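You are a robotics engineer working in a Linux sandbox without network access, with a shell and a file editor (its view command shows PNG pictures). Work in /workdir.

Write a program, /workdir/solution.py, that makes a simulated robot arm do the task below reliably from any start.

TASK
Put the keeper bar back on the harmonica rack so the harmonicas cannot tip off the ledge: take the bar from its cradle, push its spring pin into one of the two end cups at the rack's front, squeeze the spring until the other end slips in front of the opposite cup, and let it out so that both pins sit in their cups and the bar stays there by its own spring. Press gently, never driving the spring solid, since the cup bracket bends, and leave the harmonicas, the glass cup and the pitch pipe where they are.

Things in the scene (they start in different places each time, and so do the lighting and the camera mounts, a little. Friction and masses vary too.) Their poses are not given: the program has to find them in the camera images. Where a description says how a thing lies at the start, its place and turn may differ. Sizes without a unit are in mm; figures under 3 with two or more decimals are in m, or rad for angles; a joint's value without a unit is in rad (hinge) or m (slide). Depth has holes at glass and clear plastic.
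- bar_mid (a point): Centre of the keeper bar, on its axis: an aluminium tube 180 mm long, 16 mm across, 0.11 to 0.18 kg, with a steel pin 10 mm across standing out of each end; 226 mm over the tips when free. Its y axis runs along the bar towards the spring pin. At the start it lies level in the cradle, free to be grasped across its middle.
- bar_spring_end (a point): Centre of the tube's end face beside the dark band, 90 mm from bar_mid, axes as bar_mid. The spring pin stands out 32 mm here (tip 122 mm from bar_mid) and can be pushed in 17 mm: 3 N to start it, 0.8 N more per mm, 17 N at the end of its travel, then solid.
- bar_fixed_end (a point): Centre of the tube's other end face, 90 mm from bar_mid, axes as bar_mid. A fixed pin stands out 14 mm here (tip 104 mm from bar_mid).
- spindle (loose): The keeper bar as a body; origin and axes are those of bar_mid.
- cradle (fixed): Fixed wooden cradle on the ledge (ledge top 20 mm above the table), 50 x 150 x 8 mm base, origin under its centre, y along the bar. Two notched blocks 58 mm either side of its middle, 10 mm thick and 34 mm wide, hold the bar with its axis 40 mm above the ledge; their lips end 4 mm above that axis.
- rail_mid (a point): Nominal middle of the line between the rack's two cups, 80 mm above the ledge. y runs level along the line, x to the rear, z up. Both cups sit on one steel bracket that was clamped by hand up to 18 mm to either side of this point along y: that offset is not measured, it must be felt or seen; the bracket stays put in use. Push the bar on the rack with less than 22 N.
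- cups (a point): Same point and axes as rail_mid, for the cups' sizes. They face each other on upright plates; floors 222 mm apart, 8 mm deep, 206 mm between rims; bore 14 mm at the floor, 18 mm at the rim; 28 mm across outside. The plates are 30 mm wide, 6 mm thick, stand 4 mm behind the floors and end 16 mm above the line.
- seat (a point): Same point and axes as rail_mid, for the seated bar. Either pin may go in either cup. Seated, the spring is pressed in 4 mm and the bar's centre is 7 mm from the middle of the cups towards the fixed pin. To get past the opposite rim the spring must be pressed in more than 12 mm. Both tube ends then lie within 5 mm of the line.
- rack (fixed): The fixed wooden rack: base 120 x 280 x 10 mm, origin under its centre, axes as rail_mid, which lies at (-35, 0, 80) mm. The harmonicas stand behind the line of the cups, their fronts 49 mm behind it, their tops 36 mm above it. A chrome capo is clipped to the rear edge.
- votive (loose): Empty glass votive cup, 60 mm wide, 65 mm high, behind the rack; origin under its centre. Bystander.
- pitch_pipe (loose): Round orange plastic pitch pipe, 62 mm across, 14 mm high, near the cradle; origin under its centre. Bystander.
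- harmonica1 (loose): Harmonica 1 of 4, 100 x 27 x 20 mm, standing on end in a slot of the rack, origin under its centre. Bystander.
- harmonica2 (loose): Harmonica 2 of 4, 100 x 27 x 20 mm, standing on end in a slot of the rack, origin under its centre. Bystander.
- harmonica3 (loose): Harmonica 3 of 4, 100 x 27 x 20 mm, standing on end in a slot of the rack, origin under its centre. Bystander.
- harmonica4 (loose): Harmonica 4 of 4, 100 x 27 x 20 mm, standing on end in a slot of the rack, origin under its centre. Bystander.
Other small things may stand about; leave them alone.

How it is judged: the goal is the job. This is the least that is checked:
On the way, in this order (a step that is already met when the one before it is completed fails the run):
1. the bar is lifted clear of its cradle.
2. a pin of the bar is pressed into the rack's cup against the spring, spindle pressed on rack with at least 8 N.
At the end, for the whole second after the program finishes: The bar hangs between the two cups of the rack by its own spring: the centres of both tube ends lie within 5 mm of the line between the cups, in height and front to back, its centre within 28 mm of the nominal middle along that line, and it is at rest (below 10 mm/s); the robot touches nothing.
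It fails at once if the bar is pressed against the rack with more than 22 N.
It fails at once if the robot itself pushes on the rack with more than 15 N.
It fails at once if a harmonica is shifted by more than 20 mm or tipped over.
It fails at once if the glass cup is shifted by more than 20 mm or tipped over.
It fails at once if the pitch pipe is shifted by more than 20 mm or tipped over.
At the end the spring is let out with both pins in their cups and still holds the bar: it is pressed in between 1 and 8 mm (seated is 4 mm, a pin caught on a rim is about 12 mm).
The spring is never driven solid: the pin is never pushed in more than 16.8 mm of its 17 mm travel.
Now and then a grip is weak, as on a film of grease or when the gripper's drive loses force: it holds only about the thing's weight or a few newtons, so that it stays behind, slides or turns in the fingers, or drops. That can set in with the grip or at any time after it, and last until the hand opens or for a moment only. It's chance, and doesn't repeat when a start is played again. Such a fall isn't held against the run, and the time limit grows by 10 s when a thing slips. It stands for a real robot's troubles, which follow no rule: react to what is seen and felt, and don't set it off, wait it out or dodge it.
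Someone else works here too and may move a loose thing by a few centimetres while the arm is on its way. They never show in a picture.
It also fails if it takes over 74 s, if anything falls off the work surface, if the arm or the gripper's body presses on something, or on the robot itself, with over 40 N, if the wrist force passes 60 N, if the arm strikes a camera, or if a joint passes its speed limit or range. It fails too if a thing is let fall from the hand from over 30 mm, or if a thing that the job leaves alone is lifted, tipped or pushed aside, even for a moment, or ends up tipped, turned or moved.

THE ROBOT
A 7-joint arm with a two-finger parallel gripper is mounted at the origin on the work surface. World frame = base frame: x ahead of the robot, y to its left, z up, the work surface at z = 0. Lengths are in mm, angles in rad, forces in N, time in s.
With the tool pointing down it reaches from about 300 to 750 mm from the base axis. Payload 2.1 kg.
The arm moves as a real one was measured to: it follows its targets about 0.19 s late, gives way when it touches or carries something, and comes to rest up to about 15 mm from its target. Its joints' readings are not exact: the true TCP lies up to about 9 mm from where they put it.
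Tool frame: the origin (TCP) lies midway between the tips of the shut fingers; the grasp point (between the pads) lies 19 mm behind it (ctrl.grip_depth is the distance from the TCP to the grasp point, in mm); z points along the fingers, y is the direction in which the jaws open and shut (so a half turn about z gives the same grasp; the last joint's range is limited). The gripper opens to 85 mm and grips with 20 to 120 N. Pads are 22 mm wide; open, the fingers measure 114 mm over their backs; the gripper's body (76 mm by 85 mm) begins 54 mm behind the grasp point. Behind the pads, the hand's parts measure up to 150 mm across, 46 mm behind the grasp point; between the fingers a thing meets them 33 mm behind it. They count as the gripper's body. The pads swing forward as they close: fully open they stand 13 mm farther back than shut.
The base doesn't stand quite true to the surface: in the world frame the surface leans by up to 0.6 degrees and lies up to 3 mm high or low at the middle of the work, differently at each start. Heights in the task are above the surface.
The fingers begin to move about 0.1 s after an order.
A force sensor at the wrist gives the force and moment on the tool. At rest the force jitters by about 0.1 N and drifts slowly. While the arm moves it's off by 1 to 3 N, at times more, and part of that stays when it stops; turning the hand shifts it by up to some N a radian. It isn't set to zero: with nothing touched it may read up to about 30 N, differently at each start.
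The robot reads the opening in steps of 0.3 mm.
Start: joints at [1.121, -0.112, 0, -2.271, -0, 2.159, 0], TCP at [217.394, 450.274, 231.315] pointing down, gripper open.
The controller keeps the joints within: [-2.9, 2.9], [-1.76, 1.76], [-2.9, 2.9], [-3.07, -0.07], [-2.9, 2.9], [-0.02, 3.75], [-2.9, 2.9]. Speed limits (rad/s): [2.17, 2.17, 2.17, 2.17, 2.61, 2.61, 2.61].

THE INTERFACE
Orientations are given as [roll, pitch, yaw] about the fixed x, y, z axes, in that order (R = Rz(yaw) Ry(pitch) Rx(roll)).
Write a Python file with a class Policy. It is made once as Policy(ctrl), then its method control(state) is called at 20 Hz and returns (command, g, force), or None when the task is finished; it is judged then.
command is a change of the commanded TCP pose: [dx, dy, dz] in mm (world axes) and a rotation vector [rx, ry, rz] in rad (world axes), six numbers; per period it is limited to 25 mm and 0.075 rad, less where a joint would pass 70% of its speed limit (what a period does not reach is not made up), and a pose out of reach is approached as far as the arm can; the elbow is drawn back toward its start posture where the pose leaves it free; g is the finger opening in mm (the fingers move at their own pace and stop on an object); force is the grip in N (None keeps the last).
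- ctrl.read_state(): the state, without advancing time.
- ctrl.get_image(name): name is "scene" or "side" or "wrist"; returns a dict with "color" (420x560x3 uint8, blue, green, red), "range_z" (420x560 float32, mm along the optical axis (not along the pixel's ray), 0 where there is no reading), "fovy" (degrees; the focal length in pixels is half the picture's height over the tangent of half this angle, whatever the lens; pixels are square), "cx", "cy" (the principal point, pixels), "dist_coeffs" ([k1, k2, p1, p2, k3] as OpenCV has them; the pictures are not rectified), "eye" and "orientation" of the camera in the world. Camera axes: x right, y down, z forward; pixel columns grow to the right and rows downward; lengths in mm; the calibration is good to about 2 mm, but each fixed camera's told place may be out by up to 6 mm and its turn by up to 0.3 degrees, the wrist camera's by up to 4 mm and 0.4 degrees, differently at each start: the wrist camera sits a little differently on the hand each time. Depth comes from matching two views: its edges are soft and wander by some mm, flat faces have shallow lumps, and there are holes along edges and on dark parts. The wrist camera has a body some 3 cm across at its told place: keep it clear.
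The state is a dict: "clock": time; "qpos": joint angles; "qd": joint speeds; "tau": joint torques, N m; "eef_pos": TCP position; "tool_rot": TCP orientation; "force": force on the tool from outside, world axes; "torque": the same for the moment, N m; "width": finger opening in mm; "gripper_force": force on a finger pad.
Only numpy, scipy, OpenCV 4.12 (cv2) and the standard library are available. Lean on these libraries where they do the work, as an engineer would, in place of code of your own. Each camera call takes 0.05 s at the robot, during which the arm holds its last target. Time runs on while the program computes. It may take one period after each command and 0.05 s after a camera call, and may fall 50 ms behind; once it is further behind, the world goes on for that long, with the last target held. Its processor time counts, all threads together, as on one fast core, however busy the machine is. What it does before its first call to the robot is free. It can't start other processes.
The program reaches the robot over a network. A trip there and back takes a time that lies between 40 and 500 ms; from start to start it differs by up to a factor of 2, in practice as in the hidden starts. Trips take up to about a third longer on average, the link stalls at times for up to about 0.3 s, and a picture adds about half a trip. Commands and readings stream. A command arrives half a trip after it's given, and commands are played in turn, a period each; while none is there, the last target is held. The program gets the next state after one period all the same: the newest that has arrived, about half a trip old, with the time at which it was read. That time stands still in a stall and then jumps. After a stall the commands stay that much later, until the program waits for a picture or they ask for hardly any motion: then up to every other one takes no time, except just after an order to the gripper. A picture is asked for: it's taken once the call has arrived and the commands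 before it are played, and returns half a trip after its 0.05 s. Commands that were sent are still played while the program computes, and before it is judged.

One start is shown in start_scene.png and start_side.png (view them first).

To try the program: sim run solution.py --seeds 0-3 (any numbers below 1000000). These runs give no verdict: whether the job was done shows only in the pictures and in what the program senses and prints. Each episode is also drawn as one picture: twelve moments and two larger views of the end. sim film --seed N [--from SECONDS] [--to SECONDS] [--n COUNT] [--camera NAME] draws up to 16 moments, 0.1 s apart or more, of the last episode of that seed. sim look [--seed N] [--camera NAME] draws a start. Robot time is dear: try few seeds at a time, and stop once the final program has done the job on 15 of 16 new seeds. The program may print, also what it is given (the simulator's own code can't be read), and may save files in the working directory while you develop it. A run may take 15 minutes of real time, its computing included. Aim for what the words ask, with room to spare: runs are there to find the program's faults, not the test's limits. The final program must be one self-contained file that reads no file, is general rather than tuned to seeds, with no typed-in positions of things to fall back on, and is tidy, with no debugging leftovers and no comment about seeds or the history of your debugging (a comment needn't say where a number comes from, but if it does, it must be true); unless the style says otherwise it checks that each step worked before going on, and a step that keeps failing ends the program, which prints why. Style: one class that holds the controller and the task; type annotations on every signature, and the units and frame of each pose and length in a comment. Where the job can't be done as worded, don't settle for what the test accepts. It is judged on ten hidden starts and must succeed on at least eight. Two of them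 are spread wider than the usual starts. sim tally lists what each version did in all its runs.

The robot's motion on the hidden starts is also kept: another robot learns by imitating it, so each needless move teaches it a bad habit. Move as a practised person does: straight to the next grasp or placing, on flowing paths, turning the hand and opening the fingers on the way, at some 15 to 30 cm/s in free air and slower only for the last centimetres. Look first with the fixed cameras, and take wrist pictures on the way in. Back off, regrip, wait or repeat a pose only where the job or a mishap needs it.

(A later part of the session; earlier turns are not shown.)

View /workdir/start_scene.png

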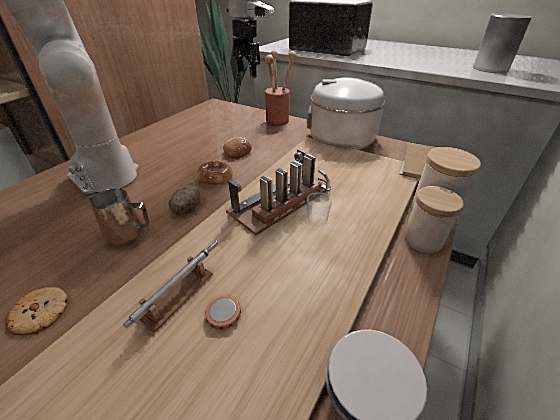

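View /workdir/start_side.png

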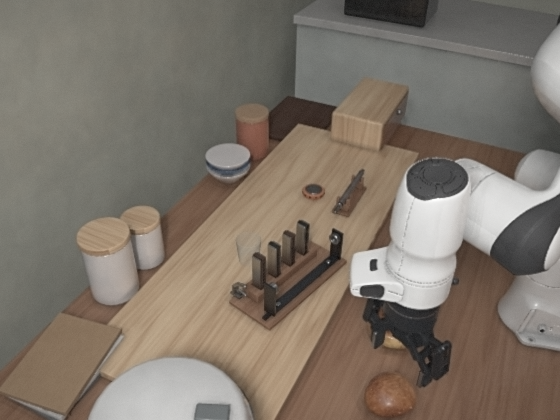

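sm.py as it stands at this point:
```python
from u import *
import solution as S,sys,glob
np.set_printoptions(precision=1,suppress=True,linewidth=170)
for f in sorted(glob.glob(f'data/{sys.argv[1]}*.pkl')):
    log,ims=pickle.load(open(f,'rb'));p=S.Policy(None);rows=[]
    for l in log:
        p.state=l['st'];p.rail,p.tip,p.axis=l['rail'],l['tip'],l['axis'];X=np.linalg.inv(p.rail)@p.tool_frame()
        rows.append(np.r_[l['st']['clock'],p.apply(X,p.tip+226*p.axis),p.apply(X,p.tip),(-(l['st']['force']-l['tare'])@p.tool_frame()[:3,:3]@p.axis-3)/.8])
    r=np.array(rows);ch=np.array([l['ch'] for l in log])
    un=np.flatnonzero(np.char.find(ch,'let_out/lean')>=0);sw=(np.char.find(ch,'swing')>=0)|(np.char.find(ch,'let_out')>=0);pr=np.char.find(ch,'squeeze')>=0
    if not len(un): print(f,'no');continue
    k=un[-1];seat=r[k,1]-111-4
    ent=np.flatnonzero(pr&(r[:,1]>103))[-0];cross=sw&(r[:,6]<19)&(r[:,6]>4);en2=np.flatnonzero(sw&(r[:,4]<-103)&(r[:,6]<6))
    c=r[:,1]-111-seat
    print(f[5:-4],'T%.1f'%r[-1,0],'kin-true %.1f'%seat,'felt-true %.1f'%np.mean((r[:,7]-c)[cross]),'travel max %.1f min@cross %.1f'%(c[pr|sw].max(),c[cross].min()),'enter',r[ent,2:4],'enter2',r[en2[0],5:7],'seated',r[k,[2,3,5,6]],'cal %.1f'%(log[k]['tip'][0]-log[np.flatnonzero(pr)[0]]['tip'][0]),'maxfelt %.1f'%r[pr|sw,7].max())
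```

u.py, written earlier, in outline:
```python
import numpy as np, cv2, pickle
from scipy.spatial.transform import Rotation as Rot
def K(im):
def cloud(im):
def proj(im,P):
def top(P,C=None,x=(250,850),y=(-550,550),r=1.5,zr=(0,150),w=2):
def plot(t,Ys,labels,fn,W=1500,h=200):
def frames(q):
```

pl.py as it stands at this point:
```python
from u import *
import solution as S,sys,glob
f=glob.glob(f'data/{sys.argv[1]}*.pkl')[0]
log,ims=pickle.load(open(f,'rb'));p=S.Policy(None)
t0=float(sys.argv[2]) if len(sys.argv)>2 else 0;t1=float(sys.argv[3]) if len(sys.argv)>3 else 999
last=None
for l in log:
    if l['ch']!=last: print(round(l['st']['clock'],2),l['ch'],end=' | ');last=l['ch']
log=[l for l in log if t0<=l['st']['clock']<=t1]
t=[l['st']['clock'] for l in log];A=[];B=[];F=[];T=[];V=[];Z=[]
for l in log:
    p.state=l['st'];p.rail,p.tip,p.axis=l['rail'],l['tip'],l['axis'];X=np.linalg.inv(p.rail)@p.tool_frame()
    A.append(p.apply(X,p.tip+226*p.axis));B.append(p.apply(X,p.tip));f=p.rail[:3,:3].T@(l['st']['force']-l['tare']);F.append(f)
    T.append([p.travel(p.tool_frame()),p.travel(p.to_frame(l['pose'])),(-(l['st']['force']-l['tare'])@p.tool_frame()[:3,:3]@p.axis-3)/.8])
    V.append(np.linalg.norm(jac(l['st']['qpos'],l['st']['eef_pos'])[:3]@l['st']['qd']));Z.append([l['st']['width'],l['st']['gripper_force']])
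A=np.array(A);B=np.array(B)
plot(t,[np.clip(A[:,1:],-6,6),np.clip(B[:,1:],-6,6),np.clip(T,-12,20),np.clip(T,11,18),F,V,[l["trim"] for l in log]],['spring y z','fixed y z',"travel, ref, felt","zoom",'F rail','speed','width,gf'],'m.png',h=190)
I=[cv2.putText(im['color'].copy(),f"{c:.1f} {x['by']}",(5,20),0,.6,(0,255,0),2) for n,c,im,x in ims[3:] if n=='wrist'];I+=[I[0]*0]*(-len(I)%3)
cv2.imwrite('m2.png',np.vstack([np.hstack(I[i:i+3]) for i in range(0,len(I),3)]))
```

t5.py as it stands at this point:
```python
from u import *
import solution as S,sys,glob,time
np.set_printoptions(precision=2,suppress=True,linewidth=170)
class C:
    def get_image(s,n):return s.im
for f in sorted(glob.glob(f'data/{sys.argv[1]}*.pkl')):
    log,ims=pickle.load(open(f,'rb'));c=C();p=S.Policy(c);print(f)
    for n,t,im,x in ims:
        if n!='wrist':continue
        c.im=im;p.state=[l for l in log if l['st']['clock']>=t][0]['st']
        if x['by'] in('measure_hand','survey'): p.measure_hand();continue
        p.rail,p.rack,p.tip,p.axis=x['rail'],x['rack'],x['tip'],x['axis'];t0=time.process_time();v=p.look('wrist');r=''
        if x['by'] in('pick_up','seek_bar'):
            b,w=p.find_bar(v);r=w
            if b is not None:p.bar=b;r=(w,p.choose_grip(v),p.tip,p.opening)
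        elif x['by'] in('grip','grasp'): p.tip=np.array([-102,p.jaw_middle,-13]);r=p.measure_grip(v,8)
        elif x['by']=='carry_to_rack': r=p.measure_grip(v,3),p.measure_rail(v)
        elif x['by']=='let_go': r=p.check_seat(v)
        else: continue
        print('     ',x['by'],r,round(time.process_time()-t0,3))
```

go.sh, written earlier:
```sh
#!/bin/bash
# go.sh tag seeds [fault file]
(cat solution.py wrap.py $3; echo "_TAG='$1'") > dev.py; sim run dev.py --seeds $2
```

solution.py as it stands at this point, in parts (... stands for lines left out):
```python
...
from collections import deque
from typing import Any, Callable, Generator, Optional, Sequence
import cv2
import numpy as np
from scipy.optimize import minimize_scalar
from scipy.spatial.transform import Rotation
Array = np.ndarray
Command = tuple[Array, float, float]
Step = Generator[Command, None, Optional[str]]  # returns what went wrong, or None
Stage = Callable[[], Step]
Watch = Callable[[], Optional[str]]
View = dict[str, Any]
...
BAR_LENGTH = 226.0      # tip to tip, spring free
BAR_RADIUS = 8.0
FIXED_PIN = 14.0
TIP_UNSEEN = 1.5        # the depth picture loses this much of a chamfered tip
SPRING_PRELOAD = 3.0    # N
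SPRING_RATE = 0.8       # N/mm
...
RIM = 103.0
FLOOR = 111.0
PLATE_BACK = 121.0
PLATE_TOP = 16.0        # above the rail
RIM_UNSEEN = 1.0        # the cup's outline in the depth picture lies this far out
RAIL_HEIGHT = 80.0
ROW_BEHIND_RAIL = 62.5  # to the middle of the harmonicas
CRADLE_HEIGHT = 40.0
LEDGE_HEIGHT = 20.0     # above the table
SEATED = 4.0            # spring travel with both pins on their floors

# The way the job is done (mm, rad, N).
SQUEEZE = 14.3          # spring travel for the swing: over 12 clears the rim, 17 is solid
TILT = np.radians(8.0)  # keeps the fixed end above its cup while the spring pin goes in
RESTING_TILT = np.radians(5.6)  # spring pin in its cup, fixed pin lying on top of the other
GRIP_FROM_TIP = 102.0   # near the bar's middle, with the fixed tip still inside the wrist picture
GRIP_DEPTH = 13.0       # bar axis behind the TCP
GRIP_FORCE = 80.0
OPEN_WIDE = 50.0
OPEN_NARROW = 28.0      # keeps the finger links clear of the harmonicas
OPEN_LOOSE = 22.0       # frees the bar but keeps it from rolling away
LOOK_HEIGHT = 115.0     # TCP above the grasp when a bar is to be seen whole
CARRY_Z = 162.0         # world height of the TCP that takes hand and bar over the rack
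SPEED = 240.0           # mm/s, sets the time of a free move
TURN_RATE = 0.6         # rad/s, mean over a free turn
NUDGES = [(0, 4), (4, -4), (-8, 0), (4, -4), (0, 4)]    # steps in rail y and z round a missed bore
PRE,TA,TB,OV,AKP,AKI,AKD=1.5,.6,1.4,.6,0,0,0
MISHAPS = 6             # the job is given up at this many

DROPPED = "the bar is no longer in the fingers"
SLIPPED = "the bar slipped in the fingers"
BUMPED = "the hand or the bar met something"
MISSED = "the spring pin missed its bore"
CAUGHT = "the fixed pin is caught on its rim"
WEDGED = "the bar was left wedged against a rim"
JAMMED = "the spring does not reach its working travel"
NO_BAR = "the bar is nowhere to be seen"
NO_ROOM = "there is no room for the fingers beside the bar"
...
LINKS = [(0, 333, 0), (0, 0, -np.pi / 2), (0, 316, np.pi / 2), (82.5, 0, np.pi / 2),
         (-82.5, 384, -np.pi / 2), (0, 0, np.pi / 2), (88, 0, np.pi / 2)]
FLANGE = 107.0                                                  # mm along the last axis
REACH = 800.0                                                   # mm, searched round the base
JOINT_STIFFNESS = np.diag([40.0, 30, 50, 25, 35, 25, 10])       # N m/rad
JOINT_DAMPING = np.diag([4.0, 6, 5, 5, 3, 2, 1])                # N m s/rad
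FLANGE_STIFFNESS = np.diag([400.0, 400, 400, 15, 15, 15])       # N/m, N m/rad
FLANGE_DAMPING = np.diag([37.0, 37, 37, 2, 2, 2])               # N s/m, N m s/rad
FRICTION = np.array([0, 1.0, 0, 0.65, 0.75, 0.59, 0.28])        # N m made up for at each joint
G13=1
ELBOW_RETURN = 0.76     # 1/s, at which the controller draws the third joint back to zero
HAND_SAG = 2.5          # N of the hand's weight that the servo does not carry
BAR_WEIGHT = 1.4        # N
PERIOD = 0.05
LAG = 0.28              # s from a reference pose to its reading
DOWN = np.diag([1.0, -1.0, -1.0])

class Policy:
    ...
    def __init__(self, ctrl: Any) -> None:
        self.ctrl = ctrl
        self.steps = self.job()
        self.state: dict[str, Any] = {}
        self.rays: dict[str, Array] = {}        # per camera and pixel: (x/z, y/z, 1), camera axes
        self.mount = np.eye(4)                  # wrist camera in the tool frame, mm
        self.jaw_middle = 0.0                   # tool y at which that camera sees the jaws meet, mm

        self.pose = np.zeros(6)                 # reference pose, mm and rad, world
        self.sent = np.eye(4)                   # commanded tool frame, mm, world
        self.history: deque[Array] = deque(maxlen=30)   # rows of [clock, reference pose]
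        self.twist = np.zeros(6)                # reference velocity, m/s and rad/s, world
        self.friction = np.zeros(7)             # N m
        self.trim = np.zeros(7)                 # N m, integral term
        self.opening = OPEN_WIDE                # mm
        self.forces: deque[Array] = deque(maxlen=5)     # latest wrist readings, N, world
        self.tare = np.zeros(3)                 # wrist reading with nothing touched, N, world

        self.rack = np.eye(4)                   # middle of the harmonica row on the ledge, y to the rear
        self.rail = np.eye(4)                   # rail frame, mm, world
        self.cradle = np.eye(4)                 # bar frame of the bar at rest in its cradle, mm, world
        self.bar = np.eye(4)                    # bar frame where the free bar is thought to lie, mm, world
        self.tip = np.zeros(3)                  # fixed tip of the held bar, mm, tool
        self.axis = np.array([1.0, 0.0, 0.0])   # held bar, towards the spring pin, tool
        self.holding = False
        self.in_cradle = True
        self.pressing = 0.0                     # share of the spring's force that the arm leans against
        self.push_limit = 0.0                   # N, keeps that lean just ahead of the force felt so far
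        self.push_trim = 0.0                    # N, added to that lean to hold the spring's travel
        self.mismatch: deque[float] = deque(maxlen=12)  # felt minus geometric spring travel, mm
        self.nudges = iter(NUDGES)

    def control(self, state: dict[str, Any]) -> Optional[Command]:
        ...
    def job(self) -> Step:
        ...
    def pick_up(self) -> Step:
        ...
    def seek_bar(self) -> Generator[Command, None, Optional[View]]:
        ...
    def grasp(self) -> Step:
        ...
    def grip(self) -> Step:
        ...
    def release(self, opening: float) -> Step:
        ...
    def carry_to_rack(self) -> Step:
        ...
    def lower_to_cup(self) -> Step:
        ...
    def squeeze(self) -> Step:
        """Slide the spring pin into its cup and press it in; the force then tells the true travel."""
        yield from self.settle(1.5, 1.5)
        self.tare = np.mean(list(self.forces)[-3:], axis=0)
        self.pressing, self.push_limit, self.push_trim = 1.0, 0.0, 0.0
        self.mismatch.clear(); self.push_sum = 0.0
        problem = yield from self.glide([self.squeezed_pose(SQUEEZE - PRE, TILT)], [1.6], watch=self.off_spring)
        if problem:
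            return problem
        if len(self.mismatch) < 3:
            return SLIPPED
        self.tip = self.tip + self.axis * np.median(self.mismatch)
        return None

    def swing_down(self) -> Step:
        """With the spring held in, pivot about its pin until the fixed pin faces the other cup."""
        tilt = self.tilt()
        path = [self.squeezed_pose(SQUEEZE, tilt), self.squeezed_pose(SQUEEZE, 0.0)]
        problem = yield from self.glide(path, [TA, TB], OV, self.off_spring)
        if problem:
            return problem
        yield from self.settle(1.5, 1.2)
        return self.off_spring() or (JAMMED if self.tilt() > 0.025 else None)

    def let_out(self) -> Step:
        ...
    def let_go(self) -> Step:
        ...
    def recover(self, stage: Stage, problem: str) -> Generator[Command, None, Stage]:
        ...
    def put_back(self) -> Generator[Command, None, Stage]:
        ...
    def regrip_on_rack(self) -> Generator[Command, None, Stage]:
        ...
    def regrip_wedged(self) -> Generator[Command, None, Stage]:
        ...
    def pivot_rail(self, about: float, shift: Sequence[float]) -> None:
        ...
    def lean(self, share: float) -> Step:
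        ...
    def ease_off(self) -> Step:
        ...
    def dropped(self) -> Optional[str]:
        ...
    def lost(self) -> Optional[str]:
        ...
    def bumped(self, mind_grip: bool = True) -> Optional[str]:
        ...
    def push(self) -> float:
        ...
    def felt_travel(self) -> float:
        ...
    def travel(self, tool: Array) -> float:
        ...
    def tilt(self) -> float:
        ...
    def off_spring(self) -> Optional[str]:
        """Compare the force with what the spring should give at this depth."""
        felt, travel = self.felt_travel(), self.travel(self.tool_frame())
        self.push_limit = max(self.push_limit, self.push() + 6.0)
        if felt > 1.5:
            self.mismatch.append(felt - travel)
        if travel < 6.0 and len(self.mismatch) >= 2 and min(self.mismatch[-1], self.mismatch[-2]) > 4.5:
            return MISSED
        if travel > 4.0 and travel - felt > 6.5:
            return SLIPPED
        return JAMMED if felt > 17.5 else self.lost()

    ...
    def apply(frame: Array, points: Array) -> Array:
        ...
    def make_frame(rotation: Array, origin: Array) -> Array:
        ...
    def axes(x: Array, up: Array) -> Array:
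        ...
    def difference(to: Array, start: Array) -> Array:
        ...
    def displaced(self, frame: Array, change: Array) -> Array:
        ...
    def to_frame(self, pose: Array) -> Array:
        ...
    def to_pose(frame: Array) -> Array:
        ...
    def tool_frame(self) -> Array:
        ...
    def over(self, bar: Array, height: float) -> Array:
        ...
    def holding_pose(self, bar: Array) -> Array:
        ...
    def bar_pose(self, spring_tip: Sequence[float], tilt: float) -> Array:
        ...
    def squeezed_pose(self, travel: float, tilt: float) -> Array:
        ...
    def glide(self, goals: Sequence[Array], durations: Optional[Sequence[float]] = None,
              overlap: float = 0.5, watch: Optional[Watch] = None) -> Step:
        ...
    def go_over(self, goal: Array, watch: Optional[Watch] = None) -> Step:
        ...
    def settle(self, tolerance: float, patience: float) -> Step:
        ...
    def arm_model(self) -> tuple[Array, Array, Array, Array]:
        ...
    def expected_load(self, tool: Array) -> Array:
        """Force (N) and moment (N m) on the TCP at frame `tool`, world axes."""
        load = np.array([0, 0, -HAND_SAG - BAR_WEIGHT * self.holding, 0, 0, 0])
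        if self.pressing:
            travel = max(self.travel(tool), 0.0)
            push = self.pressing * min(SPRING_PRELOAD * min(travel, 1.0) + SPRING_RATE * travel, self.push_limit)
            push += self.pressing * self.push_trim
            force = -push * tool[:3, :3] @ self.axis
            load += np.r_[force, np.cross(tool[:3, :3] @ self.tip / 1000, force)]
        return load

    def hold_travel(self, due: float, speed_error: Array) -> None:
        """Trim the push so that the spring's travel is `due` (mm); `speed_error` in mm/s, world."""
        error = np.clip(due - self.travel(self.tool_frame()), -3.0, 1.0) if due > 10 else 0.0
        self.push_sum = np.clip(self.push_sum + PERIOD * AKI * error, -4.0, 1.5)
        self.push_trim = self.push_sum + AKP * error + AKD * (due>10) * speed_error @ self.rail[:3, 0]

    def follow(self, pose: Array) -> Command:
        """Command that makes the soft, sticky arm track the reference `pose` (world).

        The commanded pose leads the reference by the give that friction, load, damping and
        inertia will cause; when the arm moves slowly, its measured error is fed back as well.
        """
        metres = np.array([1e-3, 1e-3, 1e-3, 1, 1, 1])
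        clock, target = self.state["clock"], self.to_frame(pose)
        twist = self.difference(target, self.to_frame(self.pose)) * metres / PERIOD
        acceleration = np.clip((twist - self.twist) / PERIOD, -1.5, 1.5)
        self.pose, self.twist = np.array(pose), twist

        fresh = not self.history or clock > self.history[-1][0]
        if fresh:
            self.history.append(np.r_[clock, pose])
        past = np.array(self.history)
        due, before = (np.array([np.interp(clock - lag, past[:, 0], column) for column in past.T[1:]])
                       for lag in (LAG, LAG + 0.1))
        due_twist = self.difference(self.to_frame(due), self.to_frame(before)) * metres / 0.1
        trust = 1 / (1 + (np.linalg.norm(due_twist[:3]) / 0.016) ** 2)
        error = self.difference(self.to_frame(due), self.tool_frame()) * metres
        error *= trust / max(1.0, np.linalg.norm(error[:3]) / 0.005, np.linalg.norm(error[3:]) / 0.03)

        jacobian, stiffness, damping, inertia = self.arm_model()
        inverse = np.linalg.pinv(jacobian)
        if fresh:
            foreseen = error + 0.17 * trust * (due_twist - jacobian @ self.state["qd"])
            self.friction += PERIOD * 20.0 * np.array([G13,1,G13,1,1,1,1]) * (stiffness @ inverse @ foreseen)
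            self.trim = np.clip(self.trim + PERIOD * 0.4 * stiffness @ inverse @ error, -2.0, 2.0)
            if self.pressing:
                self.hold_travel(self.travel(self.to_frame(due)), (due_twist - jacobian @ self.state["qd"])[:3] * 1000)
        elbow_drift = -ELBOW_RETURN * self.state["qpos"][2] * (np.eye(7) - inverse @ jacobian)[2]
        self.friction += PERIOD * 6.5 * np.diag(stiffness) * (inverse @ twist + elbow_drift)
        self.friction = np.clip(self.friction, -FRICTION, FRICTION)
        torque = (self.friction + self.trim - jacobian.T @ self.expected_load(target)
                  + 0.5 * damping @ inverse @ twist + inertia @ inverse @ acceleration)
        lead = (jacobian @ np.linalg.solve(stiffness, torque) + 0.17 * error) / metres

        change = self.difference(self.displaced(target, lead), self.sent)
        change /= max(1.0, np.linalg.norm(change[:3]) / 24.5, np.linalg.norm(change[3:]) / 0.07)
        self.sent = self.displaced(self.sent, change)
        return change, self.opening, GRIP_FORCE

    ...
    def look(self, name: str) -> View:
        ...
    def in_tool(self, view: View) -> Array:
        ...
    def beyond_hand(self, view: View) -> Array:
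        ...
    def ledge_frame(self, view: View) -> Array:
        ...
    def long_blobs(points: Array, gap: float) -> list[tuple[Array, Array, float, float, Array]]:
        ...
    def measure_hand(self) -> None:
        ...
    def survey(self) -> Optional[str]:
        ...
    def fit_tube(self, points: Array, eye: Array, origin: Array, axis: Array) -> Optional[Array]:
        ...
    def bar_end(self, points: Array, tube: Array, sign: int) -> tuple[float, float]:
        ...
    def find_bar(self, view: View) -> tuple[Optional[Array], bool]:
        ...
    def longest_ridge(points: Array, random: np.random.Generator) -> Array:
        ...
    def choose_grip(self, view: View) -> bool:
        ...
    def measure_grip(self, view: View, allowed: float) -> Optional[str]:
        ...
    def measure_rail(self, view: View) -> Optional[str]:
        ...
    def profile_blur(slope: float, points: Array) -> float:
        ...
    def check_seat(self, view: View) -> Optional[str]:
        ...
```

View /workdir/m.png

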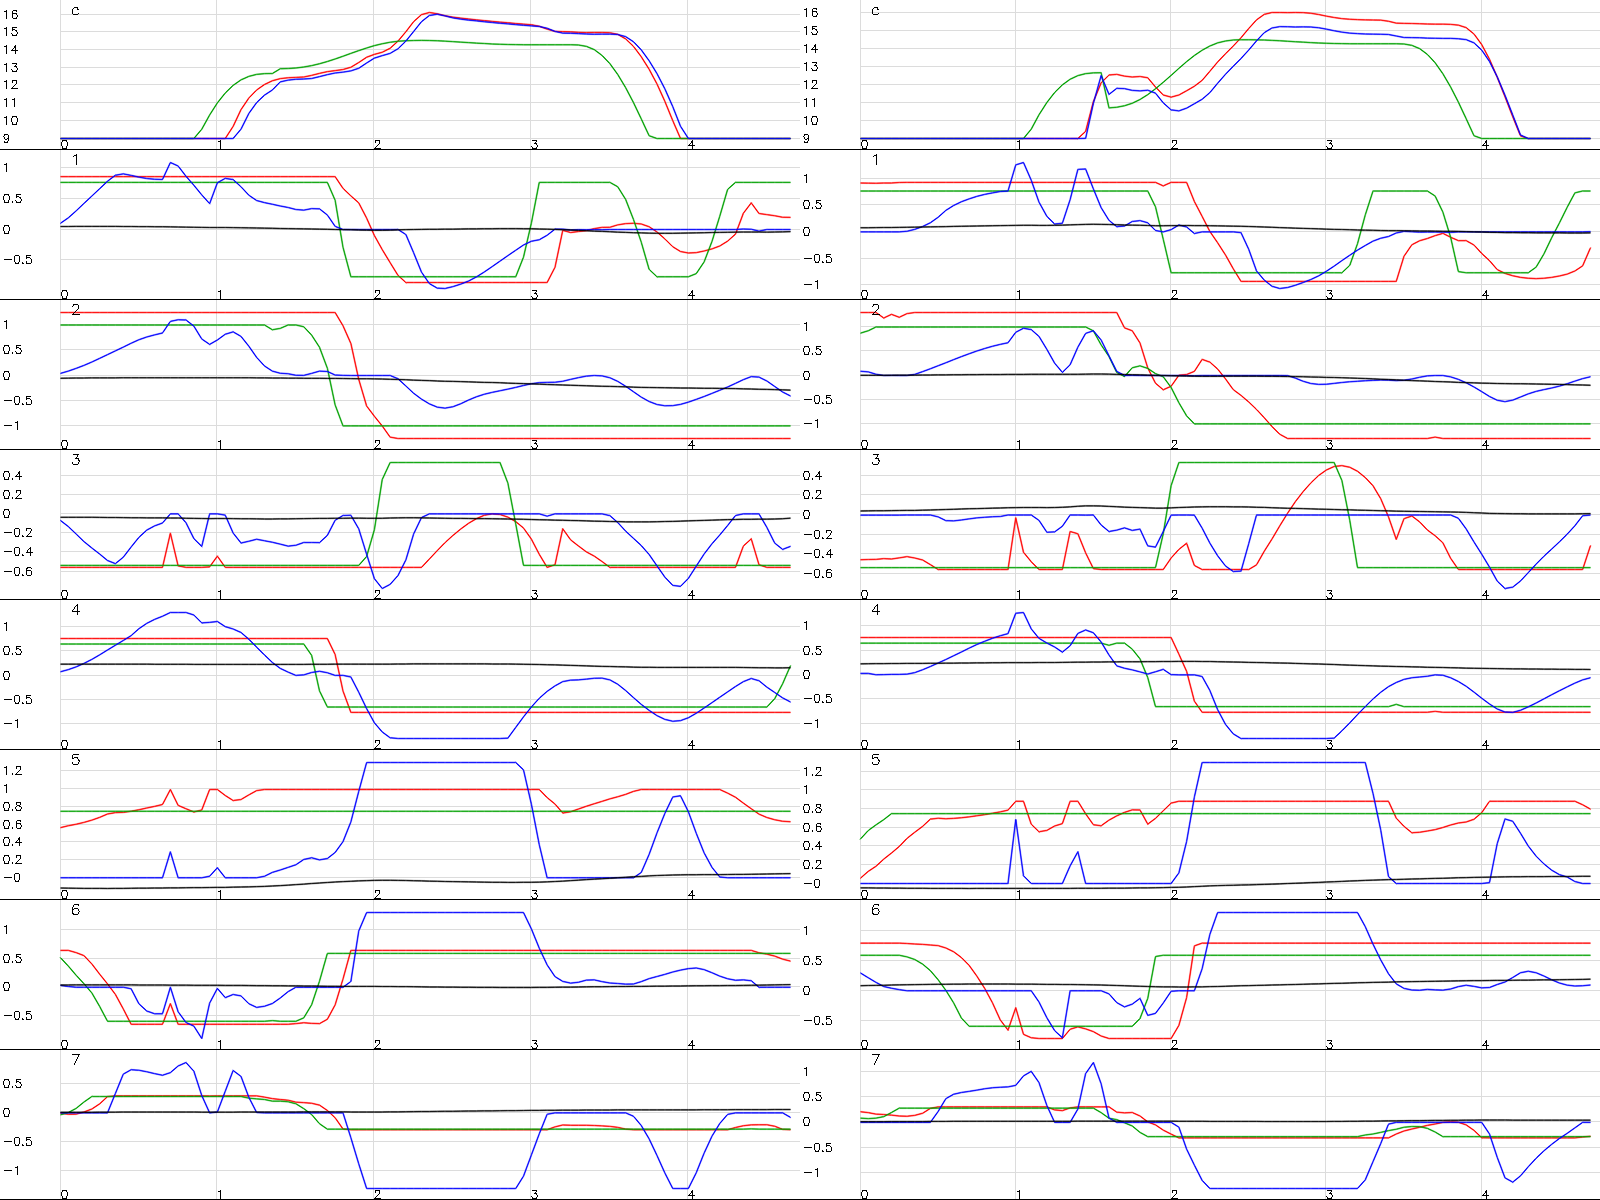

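```bash
cd /workdir; python3 - <<'E'
s=open('solution.py').read()
s=s.replace("self.friction += PERIOD * 6.5 * np.diag(stiffness) * (inverse @ twist + elbow_drift)","rate = 6.5 * np.diag(stiffness); rate[0], rate[2] = R1, R3\n        self.friction += PERIOD * rate * (inverse @ twist + elbow_drift)").replace("G13=1\n","G13=1;R1=R3=95\n")
open('solution.py','w').write(s)
E
python3 off.py 'dict(F13=.95,G13=0,TA=.9,OV=.9,TB=1.6,R1=95,R3=95)' '[dict(R1=200),dict(R1=200,R3=50),dict(R1=400,R3=50),dict(R1=60,R3=60),dict(R1=200,R3=25),dict(R1=200,R3=50,G13=.1),dict(R1=200,R3=50,AKI=1),dict(R1=200,R3=50,AKI=1,AKP=.3),dict(R1=200,R3=50,PRE=.7),dict(R1=200,R3=50,TB=2),dict(R1=200,R3=50,ELBOW_RETURN=1.1)]'
```

View /workdir/m.png

```text
max 14.81/16.13  min 14.45/13.50 T 6.6 bad 0 e1 0.66/1.46 e2 0.63/1.26 {}
max 14.76/15.94  min 14.41/13.50 T 6.6 bad 0 e1 0.65/1.46 e2 0.64/1.28 {'R1': 200}
max 14.71/15.95  min 14.38/13.52 T 6.6 bad 0 e1 0.61/1.45 e2 0.64/1.29 {'R1': 200, 'R3': 50}
max 14.72/16.00  min 14.34/13.52 T 6.6 bad 0 e1 0.62/1.45 e2 0.66/1.32 {'R1': 400, 'R3': 50}
max 14.88/16.25  min 14.43/13.51 T 6.6 bad 0 e1 0.63/1.45 e2 0.63/1.24 {'R1': 60, 'R3': 60}
max 14.70/15.93  min 14.35/13.55 T 6.6 bad 0 e1 0.64/1.46 e2 0.64/1.39 {'R1': 200, 'R3': 25}
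max 14.73/15.96  min 14.40/13.52 T 6.6 bad 0 e1 0.63/1.45 e2 0.63/1.28 {'R1': 200, 'R3': 50, 'G13': 0.1}
max 14.86/16.13  min 14.32/13.33 T 6.6 bad 0 e1 0.61/1.45 e2 0.66/1.27 {'R1': 200, 'R3': 50, 'AKI': 1}
max 14.88/16.13  min 14.37/13.46 T 6.6 bad 0 e1 0.61/1.45 e2 0.66/1.27 {'R1': 200, 'R3': 50, 'AKI': 1, 'AKP': 0.3}
max 14.79/16.01  min 14.40/13.53 T 6.6 bad 0 e1 0.62/1.49 e2 0.63/1.27 {'R1': 200, 'R3': 50, 'PRE': 0.7}
max 14.73/15.82  min 14.40/13.56 T 6.9 bad 0 e1 0.61/1.45 e2 0.59/1.11 {'R1': 200, 'R3': 50, 'TB': 2}
max 14.71/15.81  min 14.38/13.50 T 6.6 bad 0 e1 0.67/1.60 e2 0.66/1.37 {'R1': 200, 'R3': 50, 'ELBOW_RETURN': 1.1}
```

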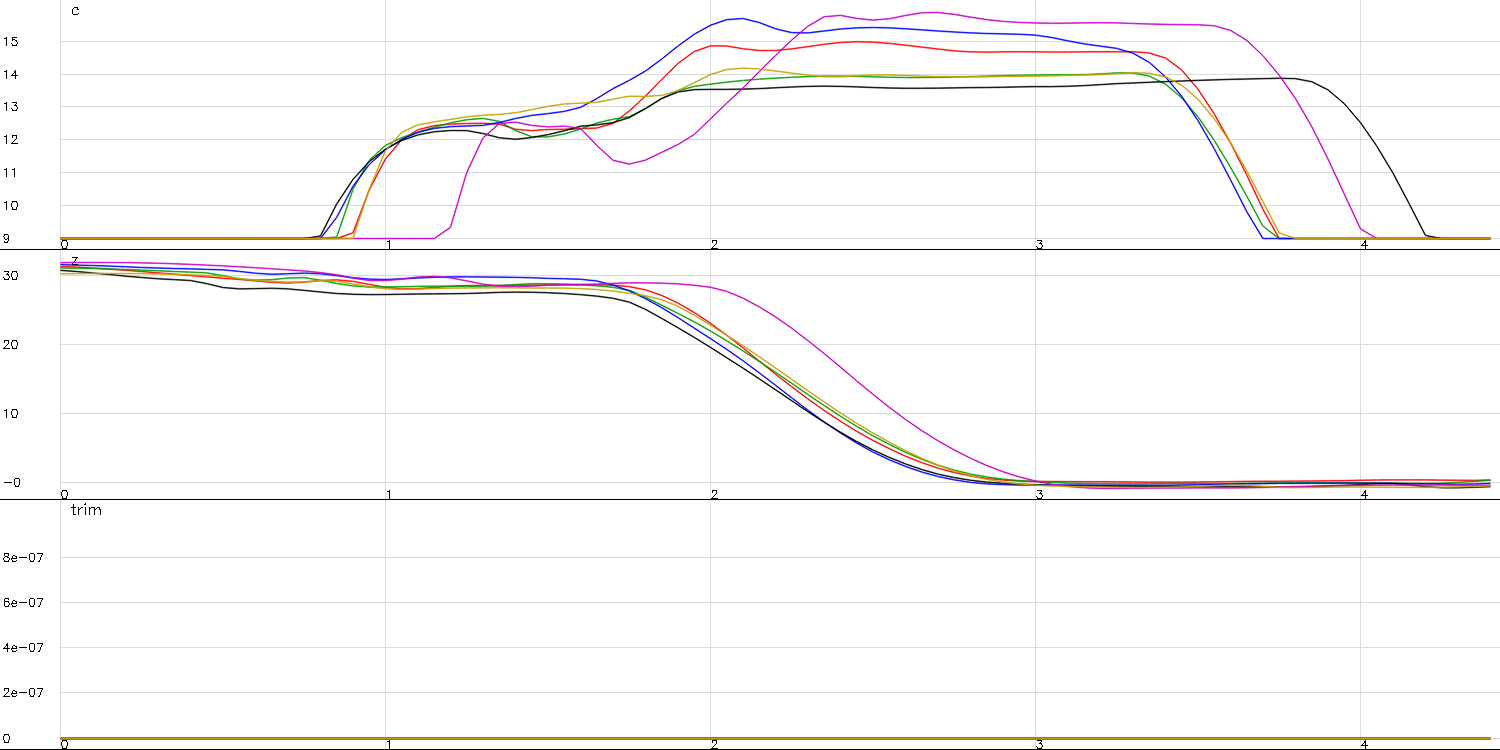

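```bash
cd /workdir; python3 - <<'E'
import re
s=open('solution.py').read()
def R(a,b):
    global s
    assert a in s,a
    s=s.replace(a,b)
def B(a,b,new):
    global s
    i=s.index(a);j=s.index(b,i);s=s[:i]+new+s[j:]
R("\n            push += self.pressing * self.push_trim","")
B("        self.push_trim = 0.0 ","        self.mismatch: deque","")
R("self.pressing, self.push_limit, self.push_trim = 1.0, 0.0, 0.0","self.pressing, self.push_limit = 1.0, 0.0")
R("SQUEEZE - PRE","SQUEEZE - 1.2");R("[TA, TB], OV,","[0.9, 1.8], 0.9,")
R("PRE,TA,TB,OV,AKP,AKI,AKD=1.5,.6,1.4,.6,0,0,0\n","");R("G13=1;R1=R3=95\n","");R("; self.push_sum = 0.0","")
B("    def hold_travel","    def follow","")
R("SQUEEZE = 14.3","SQUEEZE = 13.6");R("felt > 17.5","felt > 16.8")
R("ELBOW_RETURN = 0.76     # 1/s, at which","ELBOW_RETURN = 0.9      # 1/s, about the rate at which")
B("FRICTION = ","ELBOW_RETURN",'''FRICTION = np.array([0.85, 1.0, 0.6, 0.65, 0.75, 0.59, 0.28])   # N m made up for at each joint
''')
B("        if fresh:\n            foreseen","        torque = (",'''        # Friction follows the way each joint is to go. The first and third joints can stand in
        # for each other, so theirs turns over slowly and the error says nothing about it.
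        elbow_drift = -ELBOW_RETURN * self.state["qpos"][2] * (np.eye(7) - inverse @ jacobian)[2]
        rate = 6.5 * np.diag(stiffness)
        rate[[0, 2]] = 200.0, 40.0
        self.friction += PERIOD * rate * (inverse @ twist + elbow_drift)
        if fresh:
            foreseen = error + 0.17 * trust * (due_twist - jacobian @ self.state["qd"])
            self.friction += PERIOD * 20.0 * (stiffness @ inverse @ foreseen) * [0, 1, 0, 1, 1, 1, 1]
            self.trim = np.clip(self.trim + PERIOD * 0.4 * stiffness @ inverse @ error, -2.0, 2.0)
        self.friction = np.clip(self.friction, -FRICTION, FRICTION)
''')
open('solution.py','w').write(s)
E
./go.sh d 20-31 | grep -vE 'drawn|printed|^    (find|grip)'; python3 sm.py d_
```

```text
seed 20: ran (17.92 s, 0.1 s of it while the program computed)
  peaks (forces smoothed over 0.04 s; joint_speed as a share of its limit): {'wrist_N': 13.78, 'joint_speed': 0.54}
    rail [-0.27 -0.35 -0.05] 17.53 27.67 1.0249897122102012
    seat [-111.9    0.6    0.7] [-0.2  -0.56]
    The bar is seated in both cups.
    log d_71527
seed 21: ran (18.3 s, 0.1 s of it while the program computed)
  peaks (forces smoothed over 0.04 s; joint_speed as a share of its limit): {'wrist_N': 14.7, 'joint_speed': 0.37}
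    rail [ -3.22 -11.81  -0.73] 16.83 27.19 -1.1273881671766095
    seat [-1.119e+02 -2.000e-01  1.000e-01] [-0.21 -0.14]
    The bar is seated in both cups.
    log d_68589
seed 22: ran (18.28 s, 0.11 s of it while the program computed)
  peaks (forces smoothed over 0.04 s; joint_speed as a share of its limit): {'wrist_N': 13.54, 'joint_speed': 0.52}
    rail [-7.62 -7.11 -0.91] 17.07 27.36 -0.5067891682208189
    seat [-111.3    0.7    1.6] [-0.17 -0.49]
    The bar is seated in both cups.
    log d_77105
seed 23: ran (20.62 s, 0.12 s of it while the program computed)
  peaks (forces smoothed over 0.04 s; joint_speed as a share of its limit): {'wrist_N': 14.34, 'joint_speed': 0.48}
    rail [ 3.85 -5.61 -0.37] 17.17 26.49 0.06420817361937323
    seat [-110.1   -0.8   -0. ] [-0.16 -0.22]
    The bar is seated in both cups.
    log d_67198
seed 24: ran (1.81 s, 0.09 s of it while the program computed)
  peaks (forces smoothed over 0.04 s; joint_speed as a share of its limit): {'wrist_N': 0.04, 'joint_speed': 0.0}
    Stopped: the bar is not in sight.
    log d_73261
seed 25: ran (18.73 s, 0.08 s of it while the program computed)
  peaks (forces smoothed over 0.04 s; joint_speed as a share of its limit): {'wrist_N': 14.14, 'joint_speed': 0.56}
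    rail [-1.12 -8.75 -0.62] 16.81 26.65 -0.1652534875139824
    seat [-1.114e+02  1.000e-01  1.100e+00] [-0.57 -0.2 ]
    The bar is seated in both cups.
    log d_74058
seed 26: ran (18.77 s, 0.08 s of it while the program computed)
  peaks (forces smoothed over 0.04 s; joint_speed as a share of its limit): {'wrist_N': 14.14, 'joint_speed': 0.32}
    rail [-2.99 -5.89 -0.6 ] 17.25 27.01 -0.555013834439742
    seat [-111.4   -0.3    0.5] [ 0.03 -0.32]
    The bar is seated in both cups.
    log d_74003
seed 27: ran (17.87 s, 0.11 s of it while the program computed)
  peaks (forces smoothed over 0.04 s; joint_speed as a share of its limit): {'wrist_N': 14.32, 'joint_speed': 0.37}
    rail [-7.2  -1.66 -0.15] 17.86 28.04 -0.836389976504639
    seat [-111.3    0.5   -0. ] [-0.36 -0.38]
    The bar is seated in both cups.
    log d_77926
seed 28: ran (20.29 s, 0.11 s of it while the program computed)
  peaks (forces smoothed over 0.04 s; joint_speed as a share of its limit): {'wrist_N': 14.6, 'joint_speed': 0.58}
    rail [ -7.34 -10.24  -0.26] 18.0 26.95 -0.8709078184111454
    seat [-110.6   -1.2   -0.4] [ 0.19 -0.01]
    The bar is seated in both cups.
    log d_56854
seed 29: ran (23.39 s, 0.1 s of it while the program computed)
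  peaks (forces smoothed over 0.04 s; joint_speed as a share of its limit): {'wrist_N': 14.24, 'joint_speed': 0.45}
    6.8 s: the bar slipped in the fingers; recovering.
    rail [ 0.71 -2.87 -0.5 ] 16.75 27.57 -0.30359641929157166
    seat [-111.3   -0.4    0.6] [-0.18 -0.3 ]
    The bar is seated in both cups.
    log d_91345
seed 30: ran (18.19 s, 0.08 s of it while the program computed)
  peaks (forces smoothed over 0.04 s; joint_speed as a share of its limit): {'wrist_N': 13.82, 'joint_speed': 0.42}
    rail [-0.86 -0.94 -0.22] 16.74 27.82 0.9016156830084702
    seat [-110.6   -0.8   -0.2] [ 0.04 -0.37]
    The bar is seated in both cups.
    log d_57844
seed 31: ran (17.92 s, 0.1 s of it while the program computed)
  peaks (forces smoothed over 0.04 s; joint_speed as a share of its limit): {'wrist_N': 13.8, 'joint_speed': 0.31}
    rail [-6.08 -1.44 -0.03] 17.57 27.29 -0.7740569866483178
    seat [-110.7    1.1    0.4] [-0.26 -0.52]
    The bar is seated in both cups.
    log d_63707
12 run
d_56854 T18.8 kin-true 0.8 felt-true 0.1 travel max 14.8 min@cross 14.6 enter [-1.   0.7] enter2 [-0.6 -0.3] seated [-0.5 -0.1 -0.2 -0.2] cal 0.2 maxfelt 15.3
d_57844 T16.7 kin-true 0.7 felt-true -0.5 travel max 14.1 min@cross 14.0 enter [0.4 2. ] enter2 [-0.1 -0.4] seated [ 0.  -0.5  0.1 -0.4] cal -0.4 maxfelt 14.1
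d_63707 T16.2 kin-true 0.4 felt-true -0.1 travel max 13.8 min@cross 13.7 enter [-0.6  0.2] enter2 [-0.3 -0.4] seated [-0.1 -0.4 -0.3 -0.7] cal 0.2 maxfelt 14.0
d_67198 T19.0 kin-true 0.6 felt-true -0.3 travel max 15.0 min@cross 14.6 enter [-0.8  0.4] enter2 [-0.1 -0.3] seated [-0.6 -0.1 -0.2 -0.2] cal 1.0 maxfelt 14.9
d_68589 T16.7 kin-true 0.3 felt-true -0.6 travel max 15.2 min@cross 14.9 enter [-0.3  0.5] enter2 [ 0.2 -0.6] seated [-0.3 -0.1  0.2 -0.3] cal -0.2 maxfelt 15.1
d_71527 T16.3 kin-true -0.2 felt-true -0.8 travel max 14.0 min@cross 13.8 enter [-0.3  0.4] enter2 [-0.  -0.2] seated [ 0.  -0.3  0.  -0.1] cal 0.4 maxfelt 13.6
data/d_73261.pkl no
d_74003 T17.2 kin-true 0.5 felt-true -0.3 travel max 14.6 min@cross 14.2 enter [-0.8  0.2] enter2 [-0.1 -0.7] seated [-0.1 -0.   0.1 -0.1] cal 0.7 maxfelt 14.4
d_74058 T17.2 kin-true 0.3 felt-true -0.4 travel max 14.5 min@cross 14.1 enter [-0.2  0.9] enter2 [-0.4  0.1] seated [-0.2  0.4  0.2  0.7] cal 0.2 maxfelt 14.5
d_77105 T16.7 kin-true 0.1 felt-true -0.7 travel max 13.6 min@cross 13.5 enter [-0.9  0.4] enter2 [-0.1  0.2] seated [-0.4 -0.1 -0.2  0.6] cal -0.5 maxfelt 13.4
d_77926 T16.2 kin-true -0.1 felt-true -0.9 travel max 14.4 min@cross 14.1 enter [-0.5  0.2] enter2 [-0.1 -0.5] seated [-0.4 -0.5 -0.3 -0.5] cal -0.6 maxfelt 13.9
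d_91345 T21.8 kin-true -0.4 felt-true -0.7 travel max 14.5 min@cross 14.3 enter [-0.4 -0. ] enter2 [-0.5 -0. ] seated [-0.5 -0.1 -0.1  0.2] cal -1.4 maxfelt 14.3
```

```bash
cd /workdir; cat > t6.py <<'E'
from u import *
import solution as S,sys,glob
log,ims=pickle.load(open(glob.glob(f'data/{sys.argv[1]}*')[0],'rb'))
d={n:im for n,t,im,x in ims[:3]}
class C:
    def get_image(s,n):return d[n]
p=S.Policy(C());p.state=log[0]['st']
ob=p.long_blobs
def lb(*a):
    r=ob(*a)
    for m,al,l,w,mem in r: print(m.round(),round(l),round(w),len(mem),np.percentile(mem[:,2],[75,90,95]).round())
    print();return r
p.long_blobs=lb;print(p.survey())
T=[]
for n in('scene','side'):
    P,m=cloud(d[n]);T.append(top(P[m]))
cv2.imwrite('m3.png',np.vstack([np.hstack(T),np.pad(np.hstack([d['scene']['color'],d['side']['color']]),((0,0),(0,346),(0,0)))]))
E
python3 t6.py d_73261; python3 pl.py d_91345 3 12; OMP_NUM_THREADS=1 python3 t5.py d_91345; python3 -c "
import pickle
log,ims=pickle.load(open('data/d_91345.pkl','rb'))
for l in log:
    s=l['st']
    if 5.5<s['clock']<7.3: print(round(s['clock'],2),round(s['width'],1),round(s['gripper_force']),(s['force']-l['tare']).round(1),l['ch'])"
```

View /workdir/m3.png

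View /workdir/m2.png

```text
[-637.   36.    0.] 267 179 1428 [165. 186. 193.]
[-533.  478.    0.] 232 24 1004 [177. 191. 195.]
[11. 12.  0.] 122 90 2071 [166. 186. 193.]
[167. 392.   0.] 122 72 49 [181. 197. 198.]
[193. 680.   0.] 122 98 197 [118. 142. 168.]
[483. 581.   0.] 173 103 5530 [185. 189. 190.]
[ 534. -134.    0.] 174 34 685 [114. 116. 116.]

[-646.   48.    0.] 271 178 2010 [158. 181. 190.]
[-532.  478.    0.] 233 26 1686 [161. 184. 192.]
[-10.  -0.   0.] 132 137 4948 [132. 167. 183.]
[194. 672.   0.] 87 121 572 [109. 114. 131.]
[ 251. -133.    0.] 99 92 1480 [79. 85. 87.]
[172. 378.   0.] 152 29 65 [171. 189. 197.]
[302.  24.   0.] 52 27 64 [31. 32. 32.]
[483. 579.   0.] 177 103 6480 [184. 188. 189.]
[464. 144.   0.] 219 112 945 [43. 45. 47.]
[ 565. -537.    0.] 141 107 1239 [ 92. 100. 102.]

the bar is not in sight
0.0 pick_up/seek_bar/go_over/glide | 4.33 pick_up/grasp/glide | 5.67 pick_up/grasp/settle | 6.08 pick_up/grasp/grip | 6.57 carry_to_rack/go_over/glide | 6.82 recover/put_back/go_over/glide | 7.47 recover/put_back/recover/release | 7.88 pick_up/seek_bar/go_over/glide | 8.67 pick_up/grasp/glide | 9.99 pick_up/grasp/settle | 10.35 pick_up/grasp/grip | 11.0 carry_to_rack/go_over/glide | 13.66 lower_to_cup/glide | 15.19 squeeze/settle | 15.39 squeeze/glide | 16.98 swing_down/glide | 18.89 swing_down/settle | 19.07 let_out/glide | 20.09 let_out/lean | 20.49 let_go/release | 20.84 let_go/glide | 21.84  | data/d_91345.pkl
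find 94.0 30.827718199128427 88.0 13.447259956555342 226.27497815568375
      seek_bar (np.True_, True, array([-102.  ,   -0.04,  -13.  ]), 50.0) 0.052
grip [-101.47    0.17  -12.62] [-0.05  0.1 ] 15.58 0.7
      grasp None 0.018
find 94.0 30.93400709452419 86.0 14.308226707566178 225.24223380209037
      seek_bar (np.True_, True, array([-102.  ,   -0.04,  -13.  ]), 50.0) 0.053
grip [-102.36    0.33  -11.13] [-0.32  0.01] 15.93 1.9
      grasp None 0.016
grip [-101.78    0.41  -11.32] [-0.22  0.1 ] 14.3 0.6
rail [ 0.71 -2.87 -0.5 ] 16.75 27.57 -0.30359641929157166
      carry_to_rack (None, None) 0.035
seat [-111.3   -0.4    0.6] [-0.18 -0.3 ]
      let_go None 0.021
5.52 50.0 0 [ 0.2  1.  -0.9] pick_up/grasp/glide
5.58 50.0 0 [ 0.1  0.1 -1.1] pick_up/grasp/glide
5.62 50.0 0 [-0.1  0.5 -1.2] pick_up/grasp/glide
5.67 50.0 0 [-0.2  0.5 -0.5] pick_up/grasp/settle
5.72 50.0 0 [-0.7  0.2 -0.1] pick_up/grasp/settle
5.74 50.0 0 [-0.7  0.  -0.5] pick_up/grasp/settle
5.81 50.0 0 [-0.3  0.3 -0.5] pick_up/grasp/settle
5.88 50.0 0 [-0.7  0.4 -0.2] pick_up/grasp/settle
5.92 50.0 0 [-0.3  0.8  0.1] pick_up/grasp/settle
5.97 50.0 0 [-0.2  0.5  0. ] pick_up/grasp/settle
6.03 50.0 0 [-0.2  0.6 -0.1] pick_up/grasp/settle
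6.08 50.0 0 [-0.3  0.7  0. ] pick_up/grasp/grip
6.12 50.0 0 [-0.2  0.4 -0.1] pick_up/grasp/grip
6.16 50.0 0 [-0.2  0.4  0.1] pick_up/grasp/grip
6.22 50.0 0 [-0.3  0.2 -0. ] pick_up/grasp/grip
6.28 50.0 0 [-0.3  0.4 -0. ] pick_up/grasp/grip
6.32 46.4 0 [-0.3  0.1  0.1] pick_up/grasp/grip
6.37 39.3 0 [-0.3  0.2  0.2] pick_up/grasp/grip
6.41 33.0 0 [-0.4  0.3  0. ] pick_up/grasp/grip
6.47 23.1 0 [-0.5  0.2 -0.2] pick_up/grasp/grip
6.52 16.8 1 [-0.3  0.7 -0.4] pick_up/grasp/grip
6.57 13.1 78 [-0.3 -0.  -0.7] carry_to_rack/go_over/glide
6.82 15.2 13 [-0.1  0.  -0.9] recover/put_back/go_over/glide
6.87 15.5 9 [ 0.3 -0.2 -0. ] recover/put_back/go_over/glide
6.91 15.5 8 [ 0.2 -0.2 -0.7] recover/put_back/go_over/glide
6.96 15.5 8 [ 0.  -0.3 -0.8] recover/put_back/go_over/glide
7.01 15.5 8 [-0.5  0.  -0.9] recover/put_back/go_over/glide
7.08 15.5 8 [-0.6  0.  -1.1] recover/put_back/go_over/glide
7.12 15.5 8 [-1.   0.3 -2. ] recover/put_back/go_over/glide
7.17 15.5 8 [-0.3 -0.2 -2.2] recover/put_back/go_over/glide
7.22 15.5 7 [-0.7  0.3 -2. ] recover/put_back/go_over/glide
7.28 15.5 3 [-0.6  0.5 -1. ] recover/put_back/go_over/glide
```

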